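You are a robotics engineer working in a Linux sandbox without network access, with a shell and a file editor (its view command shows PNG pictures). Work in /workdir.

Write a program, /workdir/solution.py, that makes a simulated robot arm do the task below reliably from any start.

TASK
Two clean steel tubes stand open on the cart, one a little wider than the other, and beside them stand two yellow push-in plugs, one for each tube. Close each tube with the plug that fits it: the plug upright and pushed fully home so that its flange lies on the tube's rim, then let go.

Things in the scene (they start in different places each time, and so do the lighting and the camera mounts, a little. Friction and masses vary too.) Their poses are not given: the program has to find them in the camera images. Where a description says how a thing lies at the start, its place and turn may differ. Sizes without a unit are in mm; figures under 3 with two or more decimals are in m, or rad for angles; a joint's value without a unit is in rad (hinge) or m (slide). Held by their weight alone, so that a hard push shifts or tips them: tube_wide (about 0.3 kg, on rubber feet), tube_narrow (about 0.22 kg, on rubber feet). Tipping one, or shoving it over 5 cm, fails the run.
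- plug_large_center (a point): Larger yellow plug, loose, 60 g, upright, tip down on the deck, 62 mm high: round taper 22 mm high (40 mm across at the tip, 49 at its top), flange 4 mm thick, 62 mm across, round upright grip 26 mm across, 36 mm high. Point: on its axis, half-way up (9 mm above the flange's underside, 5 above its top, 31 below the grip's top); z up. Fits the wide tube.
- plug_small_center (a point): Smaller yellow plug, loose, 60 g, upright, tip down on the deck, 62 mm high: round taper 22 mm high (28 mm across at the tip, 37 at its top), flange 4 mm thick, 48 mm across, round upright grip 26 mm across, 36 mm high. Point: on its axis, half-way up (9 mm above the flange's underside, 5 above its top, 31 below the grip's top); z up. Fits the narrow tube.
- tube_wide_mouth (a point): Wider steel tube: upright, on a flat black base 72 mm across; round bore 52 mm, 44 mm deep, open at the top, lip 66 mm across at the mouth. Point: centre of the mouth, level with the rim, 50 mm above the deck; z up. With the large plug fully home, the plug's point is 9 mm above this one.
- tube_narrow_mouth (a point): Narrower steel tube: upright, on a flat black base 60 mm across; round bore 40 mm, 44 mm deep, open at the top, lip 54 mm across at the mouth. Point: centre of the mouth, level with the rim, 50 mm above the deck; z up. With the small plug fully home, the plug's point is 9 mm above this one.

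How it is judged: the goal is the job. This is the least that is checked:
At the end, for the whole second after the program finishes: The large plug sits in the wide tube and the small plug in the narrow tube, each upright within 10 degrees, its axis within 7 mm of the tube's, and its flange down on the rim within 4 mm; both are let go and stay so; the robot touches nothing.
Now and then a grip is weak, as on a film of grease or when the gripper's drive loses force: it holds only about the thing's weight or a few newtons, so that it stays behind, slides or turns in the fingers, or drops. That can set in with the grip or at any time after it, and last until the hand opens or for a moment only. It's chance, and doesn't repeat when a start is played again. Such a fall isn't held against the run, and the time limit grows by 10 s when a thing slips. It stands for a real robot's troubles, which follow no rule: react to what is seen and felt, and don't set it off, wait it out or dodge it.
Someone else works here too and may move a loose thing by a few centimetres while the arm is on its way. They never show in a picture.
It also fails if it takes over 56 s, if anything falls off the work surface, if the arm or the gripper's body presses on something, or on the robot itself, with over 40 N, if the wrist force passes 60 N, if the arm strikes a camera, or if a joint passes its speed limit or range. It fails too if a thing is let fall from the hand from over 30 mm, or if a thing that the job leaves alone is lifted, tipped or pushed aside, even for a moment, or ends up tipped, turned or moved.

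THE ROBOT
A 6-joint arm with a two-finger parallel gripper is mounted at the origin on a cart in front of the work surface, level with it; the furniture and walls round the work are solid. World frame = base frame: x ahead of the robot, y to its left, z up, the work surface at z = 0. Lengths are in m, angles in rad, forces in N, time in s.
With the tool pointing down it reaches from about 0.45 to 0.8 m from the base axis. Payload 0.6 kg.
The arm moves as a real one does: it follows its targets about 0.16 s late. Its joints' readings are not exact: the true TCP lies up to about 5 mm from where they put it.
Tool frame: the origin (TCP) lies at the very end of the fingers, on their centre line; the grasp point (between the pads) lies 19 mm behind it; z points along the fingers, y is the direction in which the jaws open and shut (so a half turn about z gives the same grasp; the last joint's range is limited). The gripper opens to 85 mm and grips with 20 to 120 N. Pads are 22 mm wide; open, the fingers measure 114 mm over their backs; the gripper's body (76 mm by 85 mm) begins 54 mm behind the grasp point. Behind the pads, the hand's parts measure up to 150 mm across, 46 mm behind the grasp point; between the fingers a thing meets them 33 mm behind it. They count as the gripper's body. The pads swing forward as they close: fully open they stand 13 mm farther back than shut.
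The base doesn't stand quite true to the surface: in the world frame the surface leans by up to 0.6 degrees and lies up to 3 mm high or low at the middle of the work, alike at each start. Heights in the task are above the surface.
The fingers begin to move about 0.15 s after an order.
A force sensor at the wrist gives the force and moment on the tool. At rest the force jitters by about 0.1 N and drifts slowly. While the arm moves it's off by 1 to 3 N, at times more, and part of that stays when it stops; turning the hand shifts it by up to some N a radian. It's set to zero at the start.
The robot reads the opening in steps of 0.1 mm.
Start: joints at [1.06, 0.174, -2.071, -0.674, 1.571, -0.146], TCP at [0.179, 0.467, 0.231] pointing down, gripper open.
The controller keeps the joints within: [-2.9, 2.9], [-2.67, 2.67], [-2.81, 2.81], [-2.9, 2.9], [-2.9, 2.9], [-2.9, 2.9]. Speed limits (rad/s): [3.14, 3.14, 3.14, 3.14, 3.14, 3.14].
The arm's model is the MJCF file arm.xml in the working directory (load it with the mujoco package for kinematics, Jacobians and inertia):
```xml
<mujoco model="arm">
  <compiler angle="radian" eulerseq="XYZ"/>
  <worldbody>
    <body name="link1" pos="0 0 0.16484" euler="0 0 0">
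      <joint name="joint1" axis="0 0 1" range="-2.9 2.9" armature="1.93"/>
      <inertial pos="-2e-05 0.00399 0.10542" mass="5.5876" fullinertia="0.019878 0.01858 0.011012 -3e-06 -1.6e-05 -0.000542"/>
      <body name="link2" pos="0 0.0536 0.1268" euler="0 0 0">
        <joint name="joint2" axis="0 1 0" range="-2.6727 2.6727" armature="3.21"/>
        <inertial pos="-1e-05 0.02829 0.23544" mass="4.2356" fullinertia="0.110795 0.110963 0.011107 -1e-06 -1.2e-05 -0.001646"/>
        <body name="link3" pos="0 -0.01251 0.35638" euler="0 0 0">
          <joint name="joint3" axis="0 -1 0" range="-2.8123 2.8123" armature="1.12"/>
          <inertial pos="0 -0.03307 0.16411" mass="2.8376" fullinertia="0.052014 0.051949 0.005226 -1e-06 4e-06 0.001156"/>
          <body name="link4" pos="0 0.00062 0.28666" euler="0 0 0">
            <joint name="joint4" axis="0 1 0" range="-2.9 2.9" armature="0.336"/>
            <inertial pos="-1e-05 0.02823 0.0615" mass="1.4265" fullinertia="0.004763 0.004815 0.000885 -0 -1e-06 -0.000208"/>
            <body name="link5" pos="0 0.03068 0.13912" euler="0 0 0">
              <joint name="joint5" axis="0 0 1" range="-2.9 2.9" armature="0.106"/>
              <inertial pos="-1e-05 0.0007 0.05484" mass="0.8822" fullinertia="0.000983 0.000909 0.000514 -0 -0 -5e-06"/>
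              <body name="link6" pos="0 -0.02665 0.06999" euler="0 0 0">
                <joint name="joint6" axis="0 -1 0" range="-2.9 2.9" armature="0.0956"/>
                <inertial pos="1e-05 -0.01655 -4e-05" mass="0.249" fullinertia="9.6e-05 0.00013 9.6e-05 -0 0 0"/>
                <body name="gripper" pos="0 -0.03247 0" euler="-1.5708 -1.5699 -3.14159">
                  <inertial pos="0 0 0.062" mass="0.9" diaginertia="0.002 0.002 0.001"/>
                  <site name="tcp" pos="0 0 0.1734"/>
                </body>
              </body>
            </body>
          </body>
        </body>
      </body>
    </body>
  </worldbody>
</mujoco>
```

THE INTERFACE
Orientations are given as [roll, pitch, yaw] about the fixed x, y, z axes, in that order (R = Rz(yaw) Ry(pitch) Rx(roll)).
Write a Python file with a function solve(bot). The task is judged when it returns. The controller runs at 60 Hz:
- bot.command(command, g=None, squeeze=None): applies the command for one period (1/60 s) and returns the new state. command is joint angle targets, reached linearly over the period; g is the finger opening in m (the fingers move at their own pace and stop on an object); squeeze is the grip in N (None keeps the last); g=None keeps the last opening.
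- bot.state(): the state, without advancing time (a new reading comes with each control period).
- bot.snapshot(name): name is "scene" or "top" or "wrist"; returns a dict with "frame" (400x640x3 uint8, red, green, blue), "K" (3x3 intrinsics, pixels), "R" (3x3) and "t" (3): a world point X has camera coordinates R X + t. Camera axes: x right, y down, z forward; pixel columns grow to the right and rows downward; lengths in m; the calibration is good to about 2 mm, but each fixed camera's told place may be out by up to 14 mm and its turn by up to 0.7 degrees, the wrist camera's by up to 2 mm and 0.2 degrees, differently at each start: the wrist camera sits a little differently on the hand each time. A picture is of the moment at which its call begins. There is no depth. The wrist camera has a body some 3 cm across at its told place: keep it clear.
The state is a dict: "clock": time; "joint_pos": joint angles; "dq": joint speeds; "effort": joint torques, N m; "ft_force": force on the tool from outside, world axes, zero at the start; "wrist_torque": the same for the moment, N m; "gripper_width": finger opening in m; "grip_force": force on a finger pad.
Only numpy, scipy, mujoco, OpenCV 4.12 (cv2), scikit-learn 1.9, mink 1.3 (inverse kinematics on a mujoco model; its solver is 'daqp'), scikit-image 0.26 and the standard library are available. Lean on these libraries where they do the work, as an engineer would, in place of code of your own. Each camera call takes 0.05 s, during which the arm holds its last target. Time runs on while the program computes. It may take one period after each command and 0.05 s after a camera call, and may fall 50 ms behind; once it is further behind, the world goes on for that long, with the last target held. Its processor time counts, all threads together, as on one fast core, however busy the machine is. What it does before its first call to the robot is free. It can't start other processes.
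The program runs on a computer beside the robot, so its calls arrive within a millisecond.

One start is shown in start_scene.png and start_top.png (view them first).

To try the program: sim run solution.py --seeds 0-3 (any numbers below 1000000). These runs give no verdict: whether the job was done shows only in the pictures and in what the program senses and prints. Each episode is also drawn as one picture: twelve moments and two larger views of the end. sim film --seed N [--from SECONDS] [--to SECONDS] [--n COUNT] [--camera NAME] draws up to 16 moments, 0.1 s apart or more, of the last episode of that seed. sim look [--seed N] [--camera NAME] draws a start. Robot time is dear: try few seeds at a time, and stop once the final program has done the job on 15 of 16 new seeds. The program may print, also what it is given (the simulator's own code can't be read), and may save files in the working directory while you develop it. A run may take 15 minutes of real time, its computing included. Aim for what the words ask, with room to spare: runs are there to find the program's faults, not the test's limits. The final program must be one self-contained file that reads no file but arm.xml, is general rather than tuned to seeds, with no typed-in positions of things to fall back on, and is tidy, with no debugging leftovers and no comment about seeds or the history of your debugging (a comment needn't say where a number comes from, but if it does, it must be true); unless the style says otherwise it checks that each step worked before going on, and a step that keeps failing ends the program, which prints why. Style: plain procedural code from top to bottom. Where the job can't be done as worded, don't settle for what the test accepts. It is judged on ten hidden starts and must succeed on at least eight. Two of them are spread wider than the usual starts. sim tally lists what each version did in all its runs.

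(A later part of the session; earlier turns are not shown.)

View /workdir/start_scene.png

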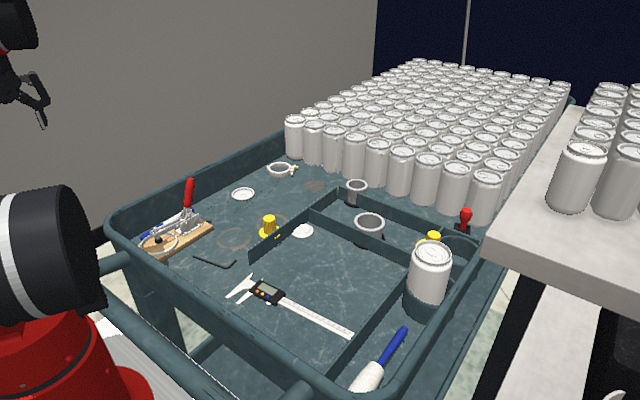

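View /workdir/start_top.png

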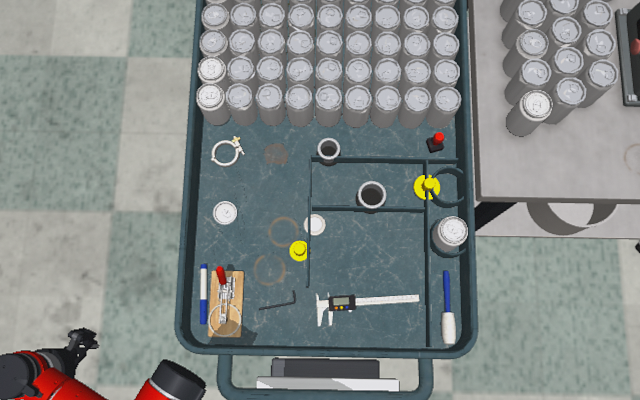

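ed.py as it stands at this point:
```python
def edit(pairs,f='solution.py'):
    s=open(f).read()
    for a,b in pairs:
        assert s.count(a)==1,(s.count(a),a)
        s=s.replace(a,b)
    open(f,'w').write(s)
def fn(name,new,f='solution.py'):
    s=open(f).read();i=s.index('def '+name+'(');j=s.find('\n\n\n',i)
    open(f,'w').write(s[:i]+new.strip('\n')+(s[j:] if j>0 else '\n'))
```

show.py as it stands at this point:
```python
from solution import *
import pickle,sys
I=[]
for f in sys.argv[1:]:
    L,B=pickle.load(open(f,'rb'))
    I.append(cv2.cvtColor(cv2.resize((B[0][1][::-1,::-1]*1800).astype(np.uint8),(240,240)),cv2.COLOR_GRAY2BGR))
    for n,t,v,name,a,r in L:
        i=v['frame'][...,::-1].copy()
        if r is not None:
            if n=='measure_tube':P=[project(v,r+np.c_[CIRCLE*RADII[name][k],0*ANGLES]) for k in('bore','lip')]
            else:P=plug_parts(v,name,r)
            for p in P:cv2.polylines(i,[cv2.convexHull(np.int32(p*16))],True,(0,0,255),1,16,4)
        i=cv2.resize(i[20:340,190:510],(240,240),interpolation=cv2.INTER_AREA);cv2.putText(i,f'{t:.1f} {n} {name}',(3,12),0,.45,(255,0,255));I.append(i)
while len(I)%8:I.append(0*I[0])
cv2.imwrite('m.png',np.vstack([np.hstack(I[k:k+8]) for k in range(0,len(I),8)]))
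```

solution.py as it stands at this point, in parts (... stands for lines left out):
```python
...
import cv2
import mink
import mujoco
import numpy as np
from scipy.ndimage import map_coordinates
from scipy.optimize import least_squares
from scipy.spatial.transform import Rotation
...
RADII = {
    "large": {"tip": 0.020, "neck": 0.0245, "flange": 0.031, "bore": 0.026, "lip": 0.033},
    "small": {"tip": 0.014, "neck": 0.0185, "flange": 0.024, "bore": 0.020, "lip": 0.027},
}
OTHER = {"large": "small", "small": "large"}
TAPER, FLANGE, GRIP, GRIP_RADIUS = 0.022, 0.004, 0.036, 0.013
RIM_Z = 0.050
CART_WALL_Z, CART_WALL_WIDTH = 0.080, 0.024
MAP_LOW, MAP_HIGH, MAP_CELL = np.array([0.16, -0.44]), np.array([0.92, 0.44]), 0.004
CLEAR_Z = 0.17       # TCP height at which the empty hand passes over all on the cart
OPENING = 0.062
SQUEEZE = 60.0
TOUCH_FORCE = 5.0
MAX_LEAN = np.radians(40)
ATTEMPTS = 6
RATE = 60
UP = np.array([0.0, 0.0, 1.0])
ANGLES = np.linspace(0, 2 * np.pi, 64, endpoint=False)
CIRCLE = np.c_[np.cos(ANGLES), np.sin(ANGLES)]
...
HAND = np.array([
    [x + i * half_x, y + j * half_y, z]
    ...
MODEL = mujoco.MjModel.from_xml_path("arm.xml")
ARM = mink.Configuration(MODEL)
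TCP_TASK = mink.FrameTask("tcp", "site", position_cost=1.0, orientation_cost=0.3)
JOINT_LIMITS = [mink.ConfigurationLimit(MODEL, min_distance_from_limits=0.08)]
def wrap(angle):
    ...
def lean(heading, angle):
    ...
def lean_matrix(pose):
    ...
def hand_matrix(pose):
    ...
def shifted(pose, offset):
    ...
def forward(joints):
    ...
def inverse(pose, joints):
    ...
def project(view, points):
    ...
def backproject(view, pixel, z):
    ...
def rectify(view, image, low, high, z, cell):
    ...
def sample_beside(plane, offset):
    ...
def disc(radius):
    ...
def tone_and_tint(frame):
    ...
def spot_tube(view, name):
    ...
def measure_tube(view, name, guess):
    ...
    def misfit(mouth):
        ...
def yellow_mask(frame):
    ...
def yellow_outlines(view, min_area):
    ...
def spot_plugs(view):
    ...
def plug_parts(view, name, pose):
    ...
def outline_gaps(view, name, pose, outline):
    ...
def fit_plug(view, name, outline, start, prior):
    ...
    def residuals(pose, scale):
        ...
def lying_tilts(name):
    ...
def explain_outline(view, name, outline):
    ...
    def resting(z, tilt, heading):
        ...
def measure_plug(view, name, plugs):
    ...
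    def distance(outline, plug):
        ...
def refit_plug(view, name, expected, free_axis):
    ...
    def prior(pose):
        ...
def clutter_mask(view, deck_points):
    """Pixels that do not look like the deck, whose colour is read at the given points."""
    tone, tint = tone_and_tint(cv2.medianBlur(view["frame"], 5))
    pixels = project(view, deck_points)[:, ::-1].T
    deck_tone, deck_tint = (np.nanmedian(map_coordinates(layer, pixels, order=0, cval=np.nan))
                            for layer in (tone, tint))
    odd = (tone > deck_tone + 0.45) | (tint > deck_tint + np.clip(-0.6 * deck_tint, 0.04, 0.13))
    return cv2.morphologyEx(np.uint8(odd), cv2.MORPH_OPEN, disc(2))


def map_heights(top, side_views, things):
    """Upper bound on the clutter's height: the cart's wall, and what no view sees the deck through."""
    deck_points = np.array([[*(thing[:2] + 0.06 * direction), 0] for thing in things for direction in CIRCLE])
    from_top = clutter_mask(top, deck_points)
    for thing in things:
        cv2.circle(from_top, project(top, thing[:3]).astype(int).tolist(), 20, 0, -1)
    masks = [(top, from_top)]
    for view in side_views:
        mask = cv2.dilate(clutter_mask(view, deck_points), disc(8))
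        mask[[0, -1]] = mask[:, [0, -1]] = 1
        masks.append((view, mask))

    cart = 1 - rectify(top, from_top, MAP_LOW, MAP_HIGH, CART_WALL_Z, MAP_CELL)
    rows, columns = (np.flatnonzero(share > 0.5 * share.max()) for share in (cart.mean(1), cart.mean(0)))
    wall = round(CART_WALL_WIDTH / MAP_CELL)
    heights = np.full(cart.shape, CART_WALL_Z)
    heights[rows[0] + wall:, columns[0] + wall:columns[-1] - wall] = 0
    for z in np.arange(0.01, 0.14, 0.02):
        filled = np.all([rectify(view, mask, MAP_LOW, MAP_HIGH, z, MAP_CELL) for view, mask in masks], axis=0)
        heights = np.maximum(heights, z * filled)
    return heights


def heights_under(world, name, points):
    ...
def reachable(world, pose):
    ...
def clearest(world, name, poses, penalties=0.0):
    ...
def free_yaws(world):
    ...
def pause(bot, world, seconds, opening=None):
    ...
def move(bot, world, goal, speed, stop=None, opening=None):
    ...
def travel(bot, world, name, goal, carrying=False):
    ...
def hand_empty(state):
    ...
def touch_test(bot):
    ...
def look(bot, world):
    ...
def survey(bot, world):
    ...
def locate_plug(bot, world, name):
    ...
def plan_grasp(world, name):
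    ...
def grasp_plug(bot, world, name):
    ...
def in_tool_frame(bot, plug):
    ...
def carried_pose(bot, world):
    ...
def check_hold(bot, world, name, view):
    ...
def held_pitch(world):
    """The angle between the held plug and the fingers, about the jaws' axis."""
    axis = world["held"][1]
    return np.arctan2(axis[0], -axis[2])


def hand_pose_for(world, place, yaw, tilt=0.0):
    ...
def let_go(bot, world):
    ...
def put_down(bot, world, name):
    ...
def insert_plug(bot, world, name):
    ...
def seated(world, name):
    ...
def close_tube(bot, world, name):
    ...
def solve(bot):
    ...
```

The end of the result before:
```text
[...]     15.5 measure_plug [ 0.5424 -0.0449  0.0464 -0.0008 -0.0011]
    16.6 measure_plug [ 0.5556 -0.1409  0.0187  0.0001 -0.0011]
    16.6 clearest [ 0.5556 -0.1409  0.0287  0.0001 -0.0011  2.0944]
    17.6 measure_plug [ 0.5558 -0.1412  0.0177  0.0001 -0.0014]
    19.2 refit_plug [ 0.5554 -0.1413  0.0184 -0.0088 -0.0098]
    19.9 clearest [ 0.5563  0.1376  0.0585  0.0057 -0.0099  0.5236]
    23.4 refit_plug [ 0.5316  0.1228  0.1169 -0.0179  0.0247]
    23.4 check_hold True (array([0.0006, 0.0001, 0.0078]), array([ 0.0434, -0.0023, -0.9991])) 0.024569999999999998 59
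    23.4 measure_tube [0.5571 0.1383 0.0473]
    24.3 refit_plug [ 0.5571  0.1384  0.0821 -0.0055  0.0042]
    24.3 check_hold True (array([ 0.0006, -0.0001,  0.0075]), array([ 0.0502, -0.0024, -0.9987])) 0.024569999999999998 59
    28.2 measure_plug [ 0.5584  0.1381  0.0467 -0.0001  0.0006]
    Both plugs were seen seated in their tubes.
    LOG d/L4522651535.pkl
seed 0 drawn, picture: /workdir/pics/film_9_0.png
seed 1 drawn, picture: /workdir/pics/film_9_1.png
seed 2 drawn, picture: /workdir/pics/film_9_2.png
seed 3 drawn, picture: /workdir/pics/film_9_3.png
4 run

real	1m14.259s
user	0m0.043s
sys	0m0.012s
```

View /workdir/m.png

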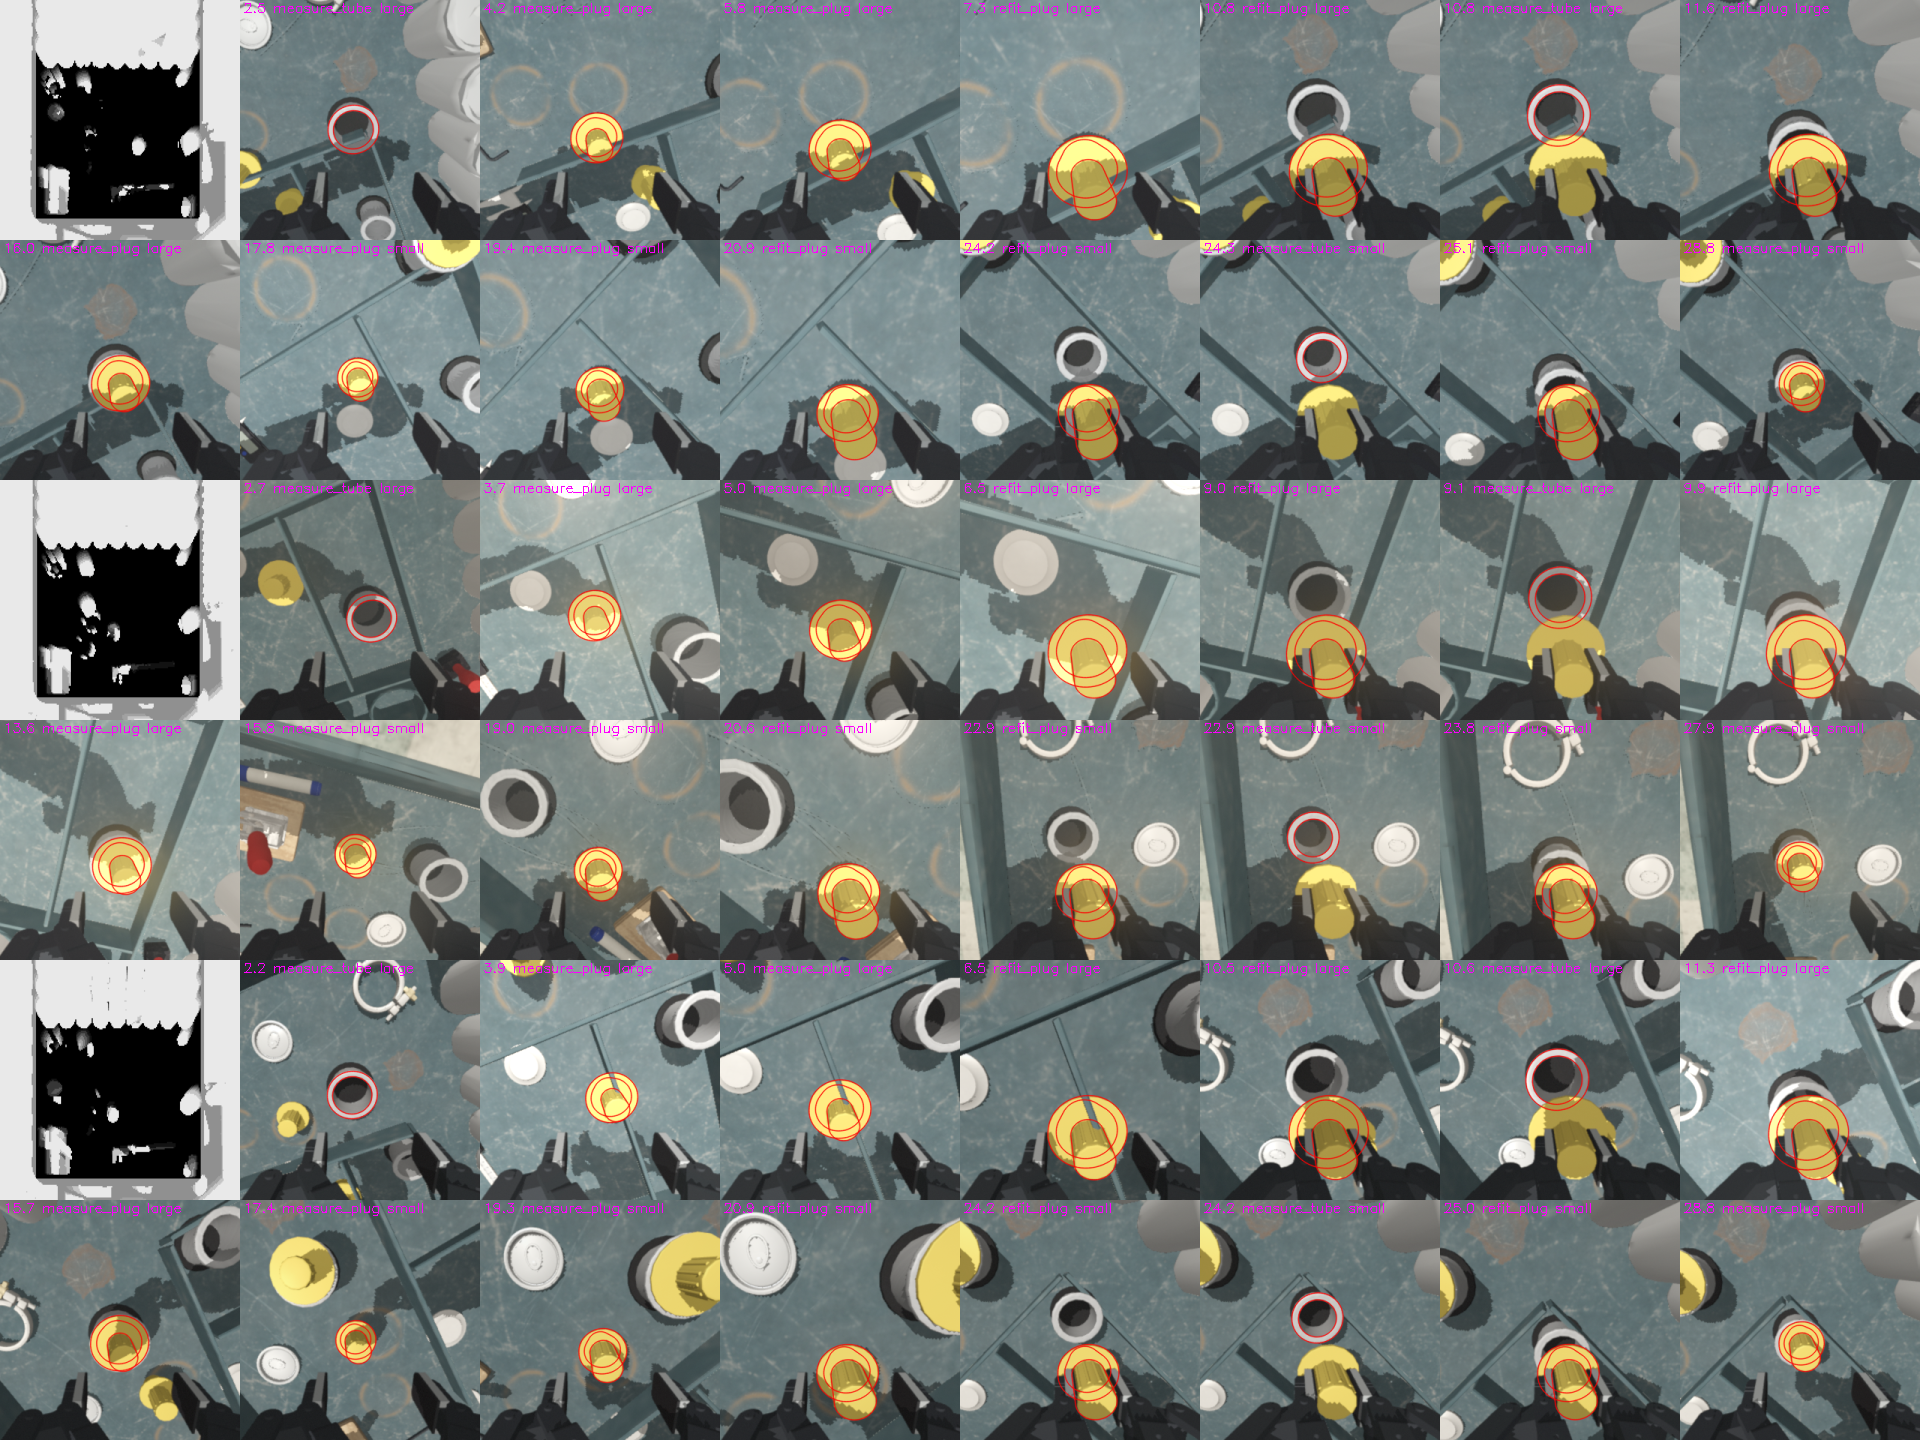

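```bash
cd /workdir; python - <<'E'
from ed import *
edit([('''        heights = np.maximum(heights, z * filled)
''','''        # Low down, deck-coloured walls may hide a thing; higher up it must stand on something.
        if z > CART_WALL_Z:
            filled &= heights > z - 0.025
        heights = np.maximum(heights, z * filled)
'''),
('''    """The angle between the held plug and the fingers, about the jaws' axis."""
    axis = world["held"][1]
    return np.arctan2(axis[0], -axis[2])''','''    """The angle between the held plug and the fingers; zero if too small for the camera to tell."""
    axis = world["held"][1]
    pitch = np.arctan2(axis[0], -axis[2])
    return pitch if abs(pitch) > 0.09 else 0.0'''),
('np.clip(-0.6 * deck_tint, 0.04, 0.13)','np.clip(-0.7 * deck_tint, 0.05, 0.16)')])
E
cat solution.py log_tail.py > dev.py; sim run dev.py --seeds 4-12 > o.txt; grep -vE '^ +[0-9.]+ (measure|refit|check|clearest)|drawn' o.txt
python - <<'E'
import pickle,cv2,numpy as np,re
I=[(pickle.load(open(f,'rb'))[1][0][1][::-1,::-1]*1800).astype(np.uint8) for f in re.findall('LOG (.*)',open('/workdir/o.txt').read())]
cv2.imwrite('m.png',cv2.resize(np.vstack([np.hstack(I[k:k+3]) for k in(0,3,6)]),None,fx=1.6,fy=1.6))
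E
```

View /workdir/m.png

```text
seed 4: ran (28.63 s, 0.25 s of it while the program computed)
  peaks (forces smoothed over 0.04 s; joint_speed as a share of its limit): {'wrist_N': 15.66, 'joint_speed': 0.32}
  printed:
    Both plugs were seen seated in their tubes.
    LOG d/L4614799983.pkl
seed 5: ran (53.68 s, 0.42 s of it while the program computed)
  peaks (forces smoothed over 0.04 s; joint_speed as a share of its limit): {'wrist_N': 16.78, 'joint_speed': 0.38}
  printed:
    38.3 s, small plug: the plug does not go into the tube
    Both plugs were seen seated in their tubes.
    LOG d/L4669313189.pkl
seed 6: ran (28.81 s, 0.28 s of it while the program computed)
  peaks (forces smoothed over 0.04 s; joint_speed as a share of its limit): {'wrist_N': 13.75, 'joint_speed': 0.36}
  printed:
    Both plugs were seen seated in their tubes.
    LOG d/L4614527076.pkl
seed 7: ran (48.06 s, 1.71 s of it while the program computed)
  peaks (forces smoothed over 0.04 s; joint_speed as a share of its limit): {'wrist_N': 18.7, 'joint_speed': 0.35}
  printed:
    14.8 s, large plug: the plug does not go into the tube
    24.1 s, large plug: the plug slipped in the hand
    Both plugs were seen seated in their tubes.
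    LOG d/L4665489409.pkl
seed 8: ran (26.52 s, 0.13 s of it while the program computed)
  peaks (forces smoothed over 0.04 s; joint_speed as a share of its limit): {'wrist_N': 13.79, 'joint_speed': 0.48}; upsets: ['plug_large was moved 16 mm at 2.7 s']
  printed:
    Both plugs were seen seated in their tubes.
    LOG d/L4677282339.pkl
seed 9: ran (28.48 s, 0.15 s of it while the program computed)
  peaks (forces smoothed over 0.04 s; joint_speed as a share of its limit): {'wrist_N': 13.93, 'joint_speed': 0.56}; upsets: ['plug_large was moved 22 mm at 1.8 s']
  printed:
    Both plugs were seen seated in their tubes.
    LOG d/L4672757851.pkl
seed 10: ran (27.46 s, 0.17 s of it while the program computed)
  peaks (forces smoothed over 0.04 s; joint_speed as a share of its limit): {'wrist_N': 14.29, 'joint_speed': 0.33}
  printed:
    Both plugs were seen seated in their tubes.
    LOG d/L4721488518.pkl
seed 11: ran (27.31 s, 0.17 s of it while the program computed)
  peaks (forces smoothed over 0.04 s; joint_speed as a share of its limit): {'wrist_N': 20.53, 'joint_speed': 0.47}
  printed:
    Both plugs were seen seated in their tubes.
    LOG d/L4725816449.pkl
seed 12: ran (28.32 s, 0.45 s of it while the program computed)
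  peaks (forces smoothed over 0.04 s; joint_speed as a share of its limit): {'wrist_N': 16.52, 'joint_speed': 0.32}
  printed:
    Both plugs were seen seated in their tubes.
    LOG d/L4731443692.pkl
9 run
```

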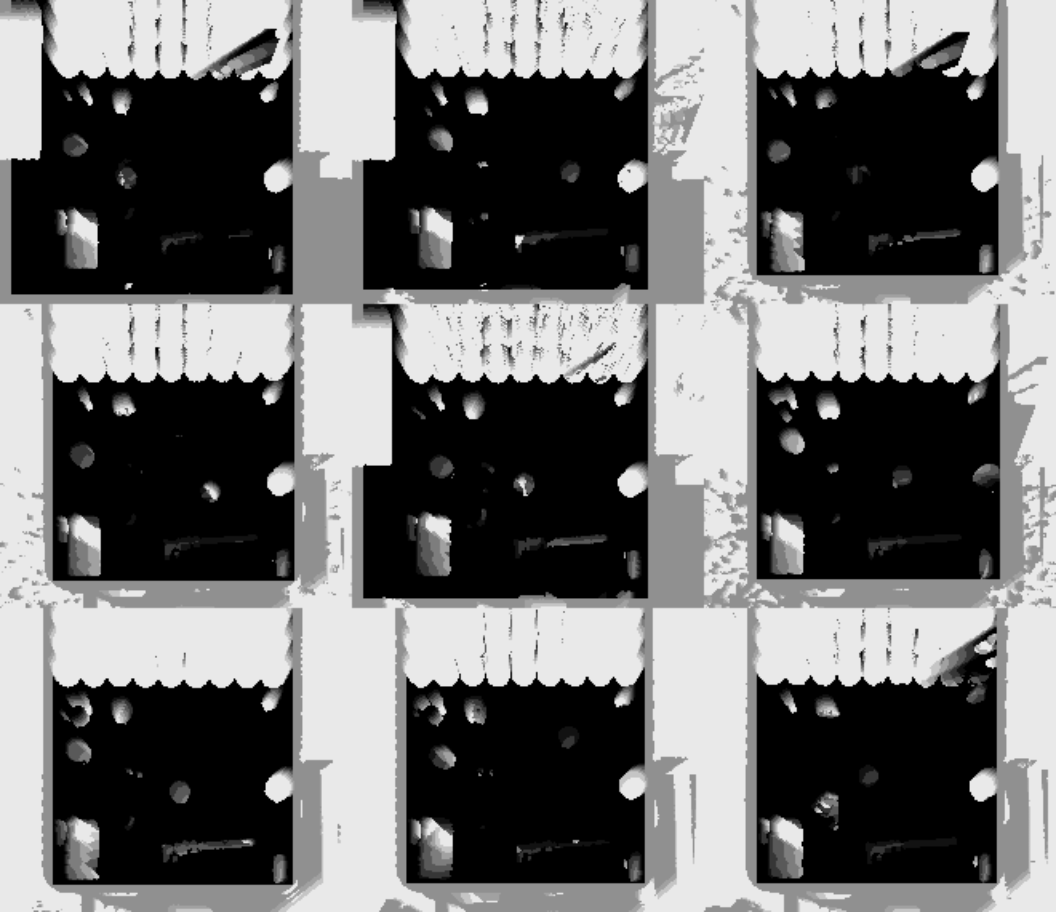

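```bash
cd /workdir; cp o.txt o1.txt; awk '/^seed 5:/,/LOG/' o.txt | tail -38; awk '/^seed 7:/,/LOG/' o.txt | head -42; python show.py d/L4665489409.pkl d/L4669313189.pkl
```

View /workdir/m.png

```text
    22.6 measure_plug [ 0.5908 -0.1722  0.0456 -0.0005 -0.0003]
    23.7 measure_plug [ 0.4819  0.0025  0.0188 -0.0006  0.0009]
    23.7 clearest [ 0.4819  0.0025  0.0288 -0.0006  0.0009  0.7854]
    24.6 measure_plug [ 0.4814  0.002   0.0173 -0.001   0.0008]
    26.1 refit_plug [ 0.4807  0.0016  0.0172 -0.013   0.0114]
    26.8 clearest [ 0.6008  0.057   0.0544 -0.      0.      0.7854]
    28.3 refit_plug [ 0.578   0.0344  0.1105 -0.0576  0.0606]
    28.3 check_hold True (array([-0.001 ,  0.0004,  0.0081]), array([ 0.0821,  0.0009, -0.9966])) 0.024569999999999998 59
    28.3 measure_tube [0.5961 0.0607 0.0443]
    29.1 refit_plug [ 0.5967  0.0614  0.0805 -0.0623  0.0647]
    29.1 check_hold True (array([-0.    ,  0.0001,  0.0064]), array([ 0.0902,  0.002 , -0.9959])) 0.024569999999999998 59
    30.9 clearest [ 0.5956  0.0604  0.0507  0.0639 -0.0639  0.7854]
    32.3 refit_plug [ 0.5751  0.0389  0.1096 -0.0052  0.0079]
    32.3 check_hold True (array([-0.0005,  0.0005,  0.0068]), array([ 0.1   ,  0.0025, -0.995 ])) 0.024569999999999998 59
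    32.4 measure_tube [0.5964 0.0607 0.0445]
    33.1 refit_plug [ 0.5964  0.0611  0.0803 -0.0068  0.0112]
    33.1 check_hold True (array([0.0002, 0.0001, 0.0055]), array([ 0.113 ,  0.0036, -0.9936])) 0.024569999999999998 59
    34.6 clearest [ 0.5957  0.0603  0.0499  0.0801 -0.0801  0.7854]
    36.0 refit_plug [ 0.5756  0.0392  0.1095  0.0071 -0.0031]
    36.0 check_hold True (array([-0.0002,  0.0004,  0.0063]), array([ 0.1067,  0.0039, -0.9943])) 0.024569999999999998 59
    36.0 measure_tube [0.5964 0.0607 0.0443]
    36.9 refit_plug [ 0.5963  0.061   0.08   -0.0063  0.0132]
    36.9 check_hold True (array([ 0.0003, -0.0001,  0.0051]), array([ 0.1209,  0.0052, -0.9927])) 0.024569999999999998 59
    38.3 s, small plug: the plug does not go into the tube
    38.3 clearest [ 0.5003 -0.0072  0.0213  0.0857 -0.0857  0.7854]
    43.4 measure_plug [ 0.5081 -0.0039  0.0182 -0.001   0.0005]
    43.4 clearest [ 0.5081 -0.0039  0.0282 -0.001   0.0005  0.7854]
    44.3 measure_plug [ 0.5075 -0.0045  0.0171 -0.0005  0.0013]
    45.8 refit_plug [ 0.5068 -0.0049  0.017  -0.0104  0.0105]
    46.5 clearest [ 0.5973  0.0611  0.0544 -0.      0.      0.7854]
    47.9 refit_plug [ 0.5746  0.0383  0.1107 -0.0474  0.0522]
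    47.9 check_hold True (array([-0.0009,  0.0004,  0.0081]), array([ 0.0691,  0.0024, -0.9976])) 0.02574 7
    47.9 measure_tube [0.5961 0.0606 0.0441]
    48.7 refit_plug [ 0.5967  0.0611  0.08   -0.0545  0.0597]
    48.7 check_hold True (array([-0.0001,  0.0003,  0.0066]), array([ 0.0811,  0.0039, -0.9967])) 0.02574 7
    52.4 measure_plug [0.595  0.0617 0.0443 0.0001 0.0008]
    Both plugs were seen seated in their tubes.
    LOG d/L4669313189.pkl
seed 7: ran (48.06 s, 1.71 s of it while the program computed)
  peaks (forces smoothed over 0.04 s; joint_speed as a share of its limit): {'wrist_N': 18.7, 'joint_speed': 0.35}
  printed:
    2.6 measure_tube [ 0.6295 -0.0113  0.0465]
    3.8 measure_plug [0.5031 0.0414 0.0193 0.0001 0.0002]
    3.8 clearest [0.5031 0.0414 0.0293 0.0001 0.0002 1.2051]
    4.8 measure_plug [ 0.5028  0.0413  0.0188 -0.0027  0.0001]
    6.4 refit_plug [ 0.5024  0.0408  0.0183 -0.0091  0.0001]
    7.1 clearest [ 0.6303 -0.0109  0.0573 -0.      0.      1.2051]
    8.8 refit_plug [ 0.6174 -0.0374  0.1179 -0.1466  0.051 ]
    8.8 check_hold True (array([ 0.0005, -0.0017,  0.0037]), array([ 0.1543, -0.0063, -0.988 ])) 0.024569999999999998 59
    8.9 measure_tube [ 0.6291 -0.0108  0.0474]
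    8.9 clearest [ 0.6303 -0.0124  0.051   0.1447 -0.0554  1.2051]
    9.6 refit_plug [ 0.619  -0.0388  0.1162 -0.0486  0.008 ]
    9.6 check_hold True (array([ 0.0011, -0.0014,  0.0004]), array([ 0.2002, -0.0093, -0.9797])) 0.024569999999999998 59
    9.7 measure_tube [ 0.6292 -0.0113  0.0466]
    10.5 refit_plug [ 0.6297 -0.0116  0.0797  0.0141 -0.0206]
    10.5 check_hold True (array([ 0.0009, -0.0012,  0.0018]), array([ 0.1799, -0.0132, -0.9836])) 0.024569999999999998 59
    11.7 clearest [ 0.6299 -0.0128  0.0482  0.1689 -0.0647  1.2051]
    12.7 refit_plug [ 0.6185 -0.0387  0.1122 -0.0135 -0.0106]
    12.7 check_hold True (array([ 0.0013, -0.0013,  0.001 ]), array([ 0.1888, -0.0152, -0.9819])) 0.024569999999999998 59
    12.7 measure_tube [ 0.6294 -0.0113  0.0468]
    13.5 refit_plug [ 0.6298 -0.0118  0.0794  0.0266 -0.0313]
    13.5 check_hold True (array([ 0.0008, -0.0011,  0.0029]), array([ 0.1532, -0.0188, -0.988 ])) 0.024569999999999998 59
    14.8 s, large plug: the plug does not go into the tube
    14.8 clearest [ 0.4325  0.0652  0.0216  0.1437 -0.055   1.2051]
    20.3 measure_plug [0.437  0.0703 0.0206 0.0006 0.    ]
    20.3 clearest [0.437  0.0703 0.0306 0.0006 0.     1.2051]
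    21.4 measure_plug [0.4366 0.0698 0.019  0.0004 0.0005]
    22.9 refit_plug [ 0.4364  0.0693  0.0174  0.0394 -0.0158]
    23.6 clearest [ 0.6298 -0.0108  0.0585 -0.      0.      1.2051]
    24.1 s, large plug: the plug slipped in the hand
    24.8 measure_plug [0.4355 0.0703 0.0201 0.0006 0.    ]
    24.8 clearest [0.4355 0.0703 0.0301 0.0006 0.     1.2051]
    25.9 measure_plug [ 0.4352  0.07    0.0191  0.0003 -0.    ]
    27.4 refit_plug [ 0.4348  0.0696  0.0185  0.0088 -0.0045]
    28.1 clearest [ 0.6302 -0.011   0.0576 -0.      0.      1.2051]
    30.3 refit_plug [ 0.6176 -0.0389  0.1126 -0.046   0.0177]
    30.3 check_hold True (array([-0.0006, -0.0008,  0.0091]), array([ 0.0491, -0.002 , -0.9988])) 0.024569999999999998 59
    30.3 measure_tube [ 0.6294 -0.0107  0.0474]
    31.2 refit_plug [ 0.63   -0.0112  0.0803 -0.0008 -0.0034]
    31.2 check_hold True (array([-0.0006, -0.0004,  0.0108]), array([-0.0003, -0.0025, -1.    ])) 0.024569999999999998 59
```

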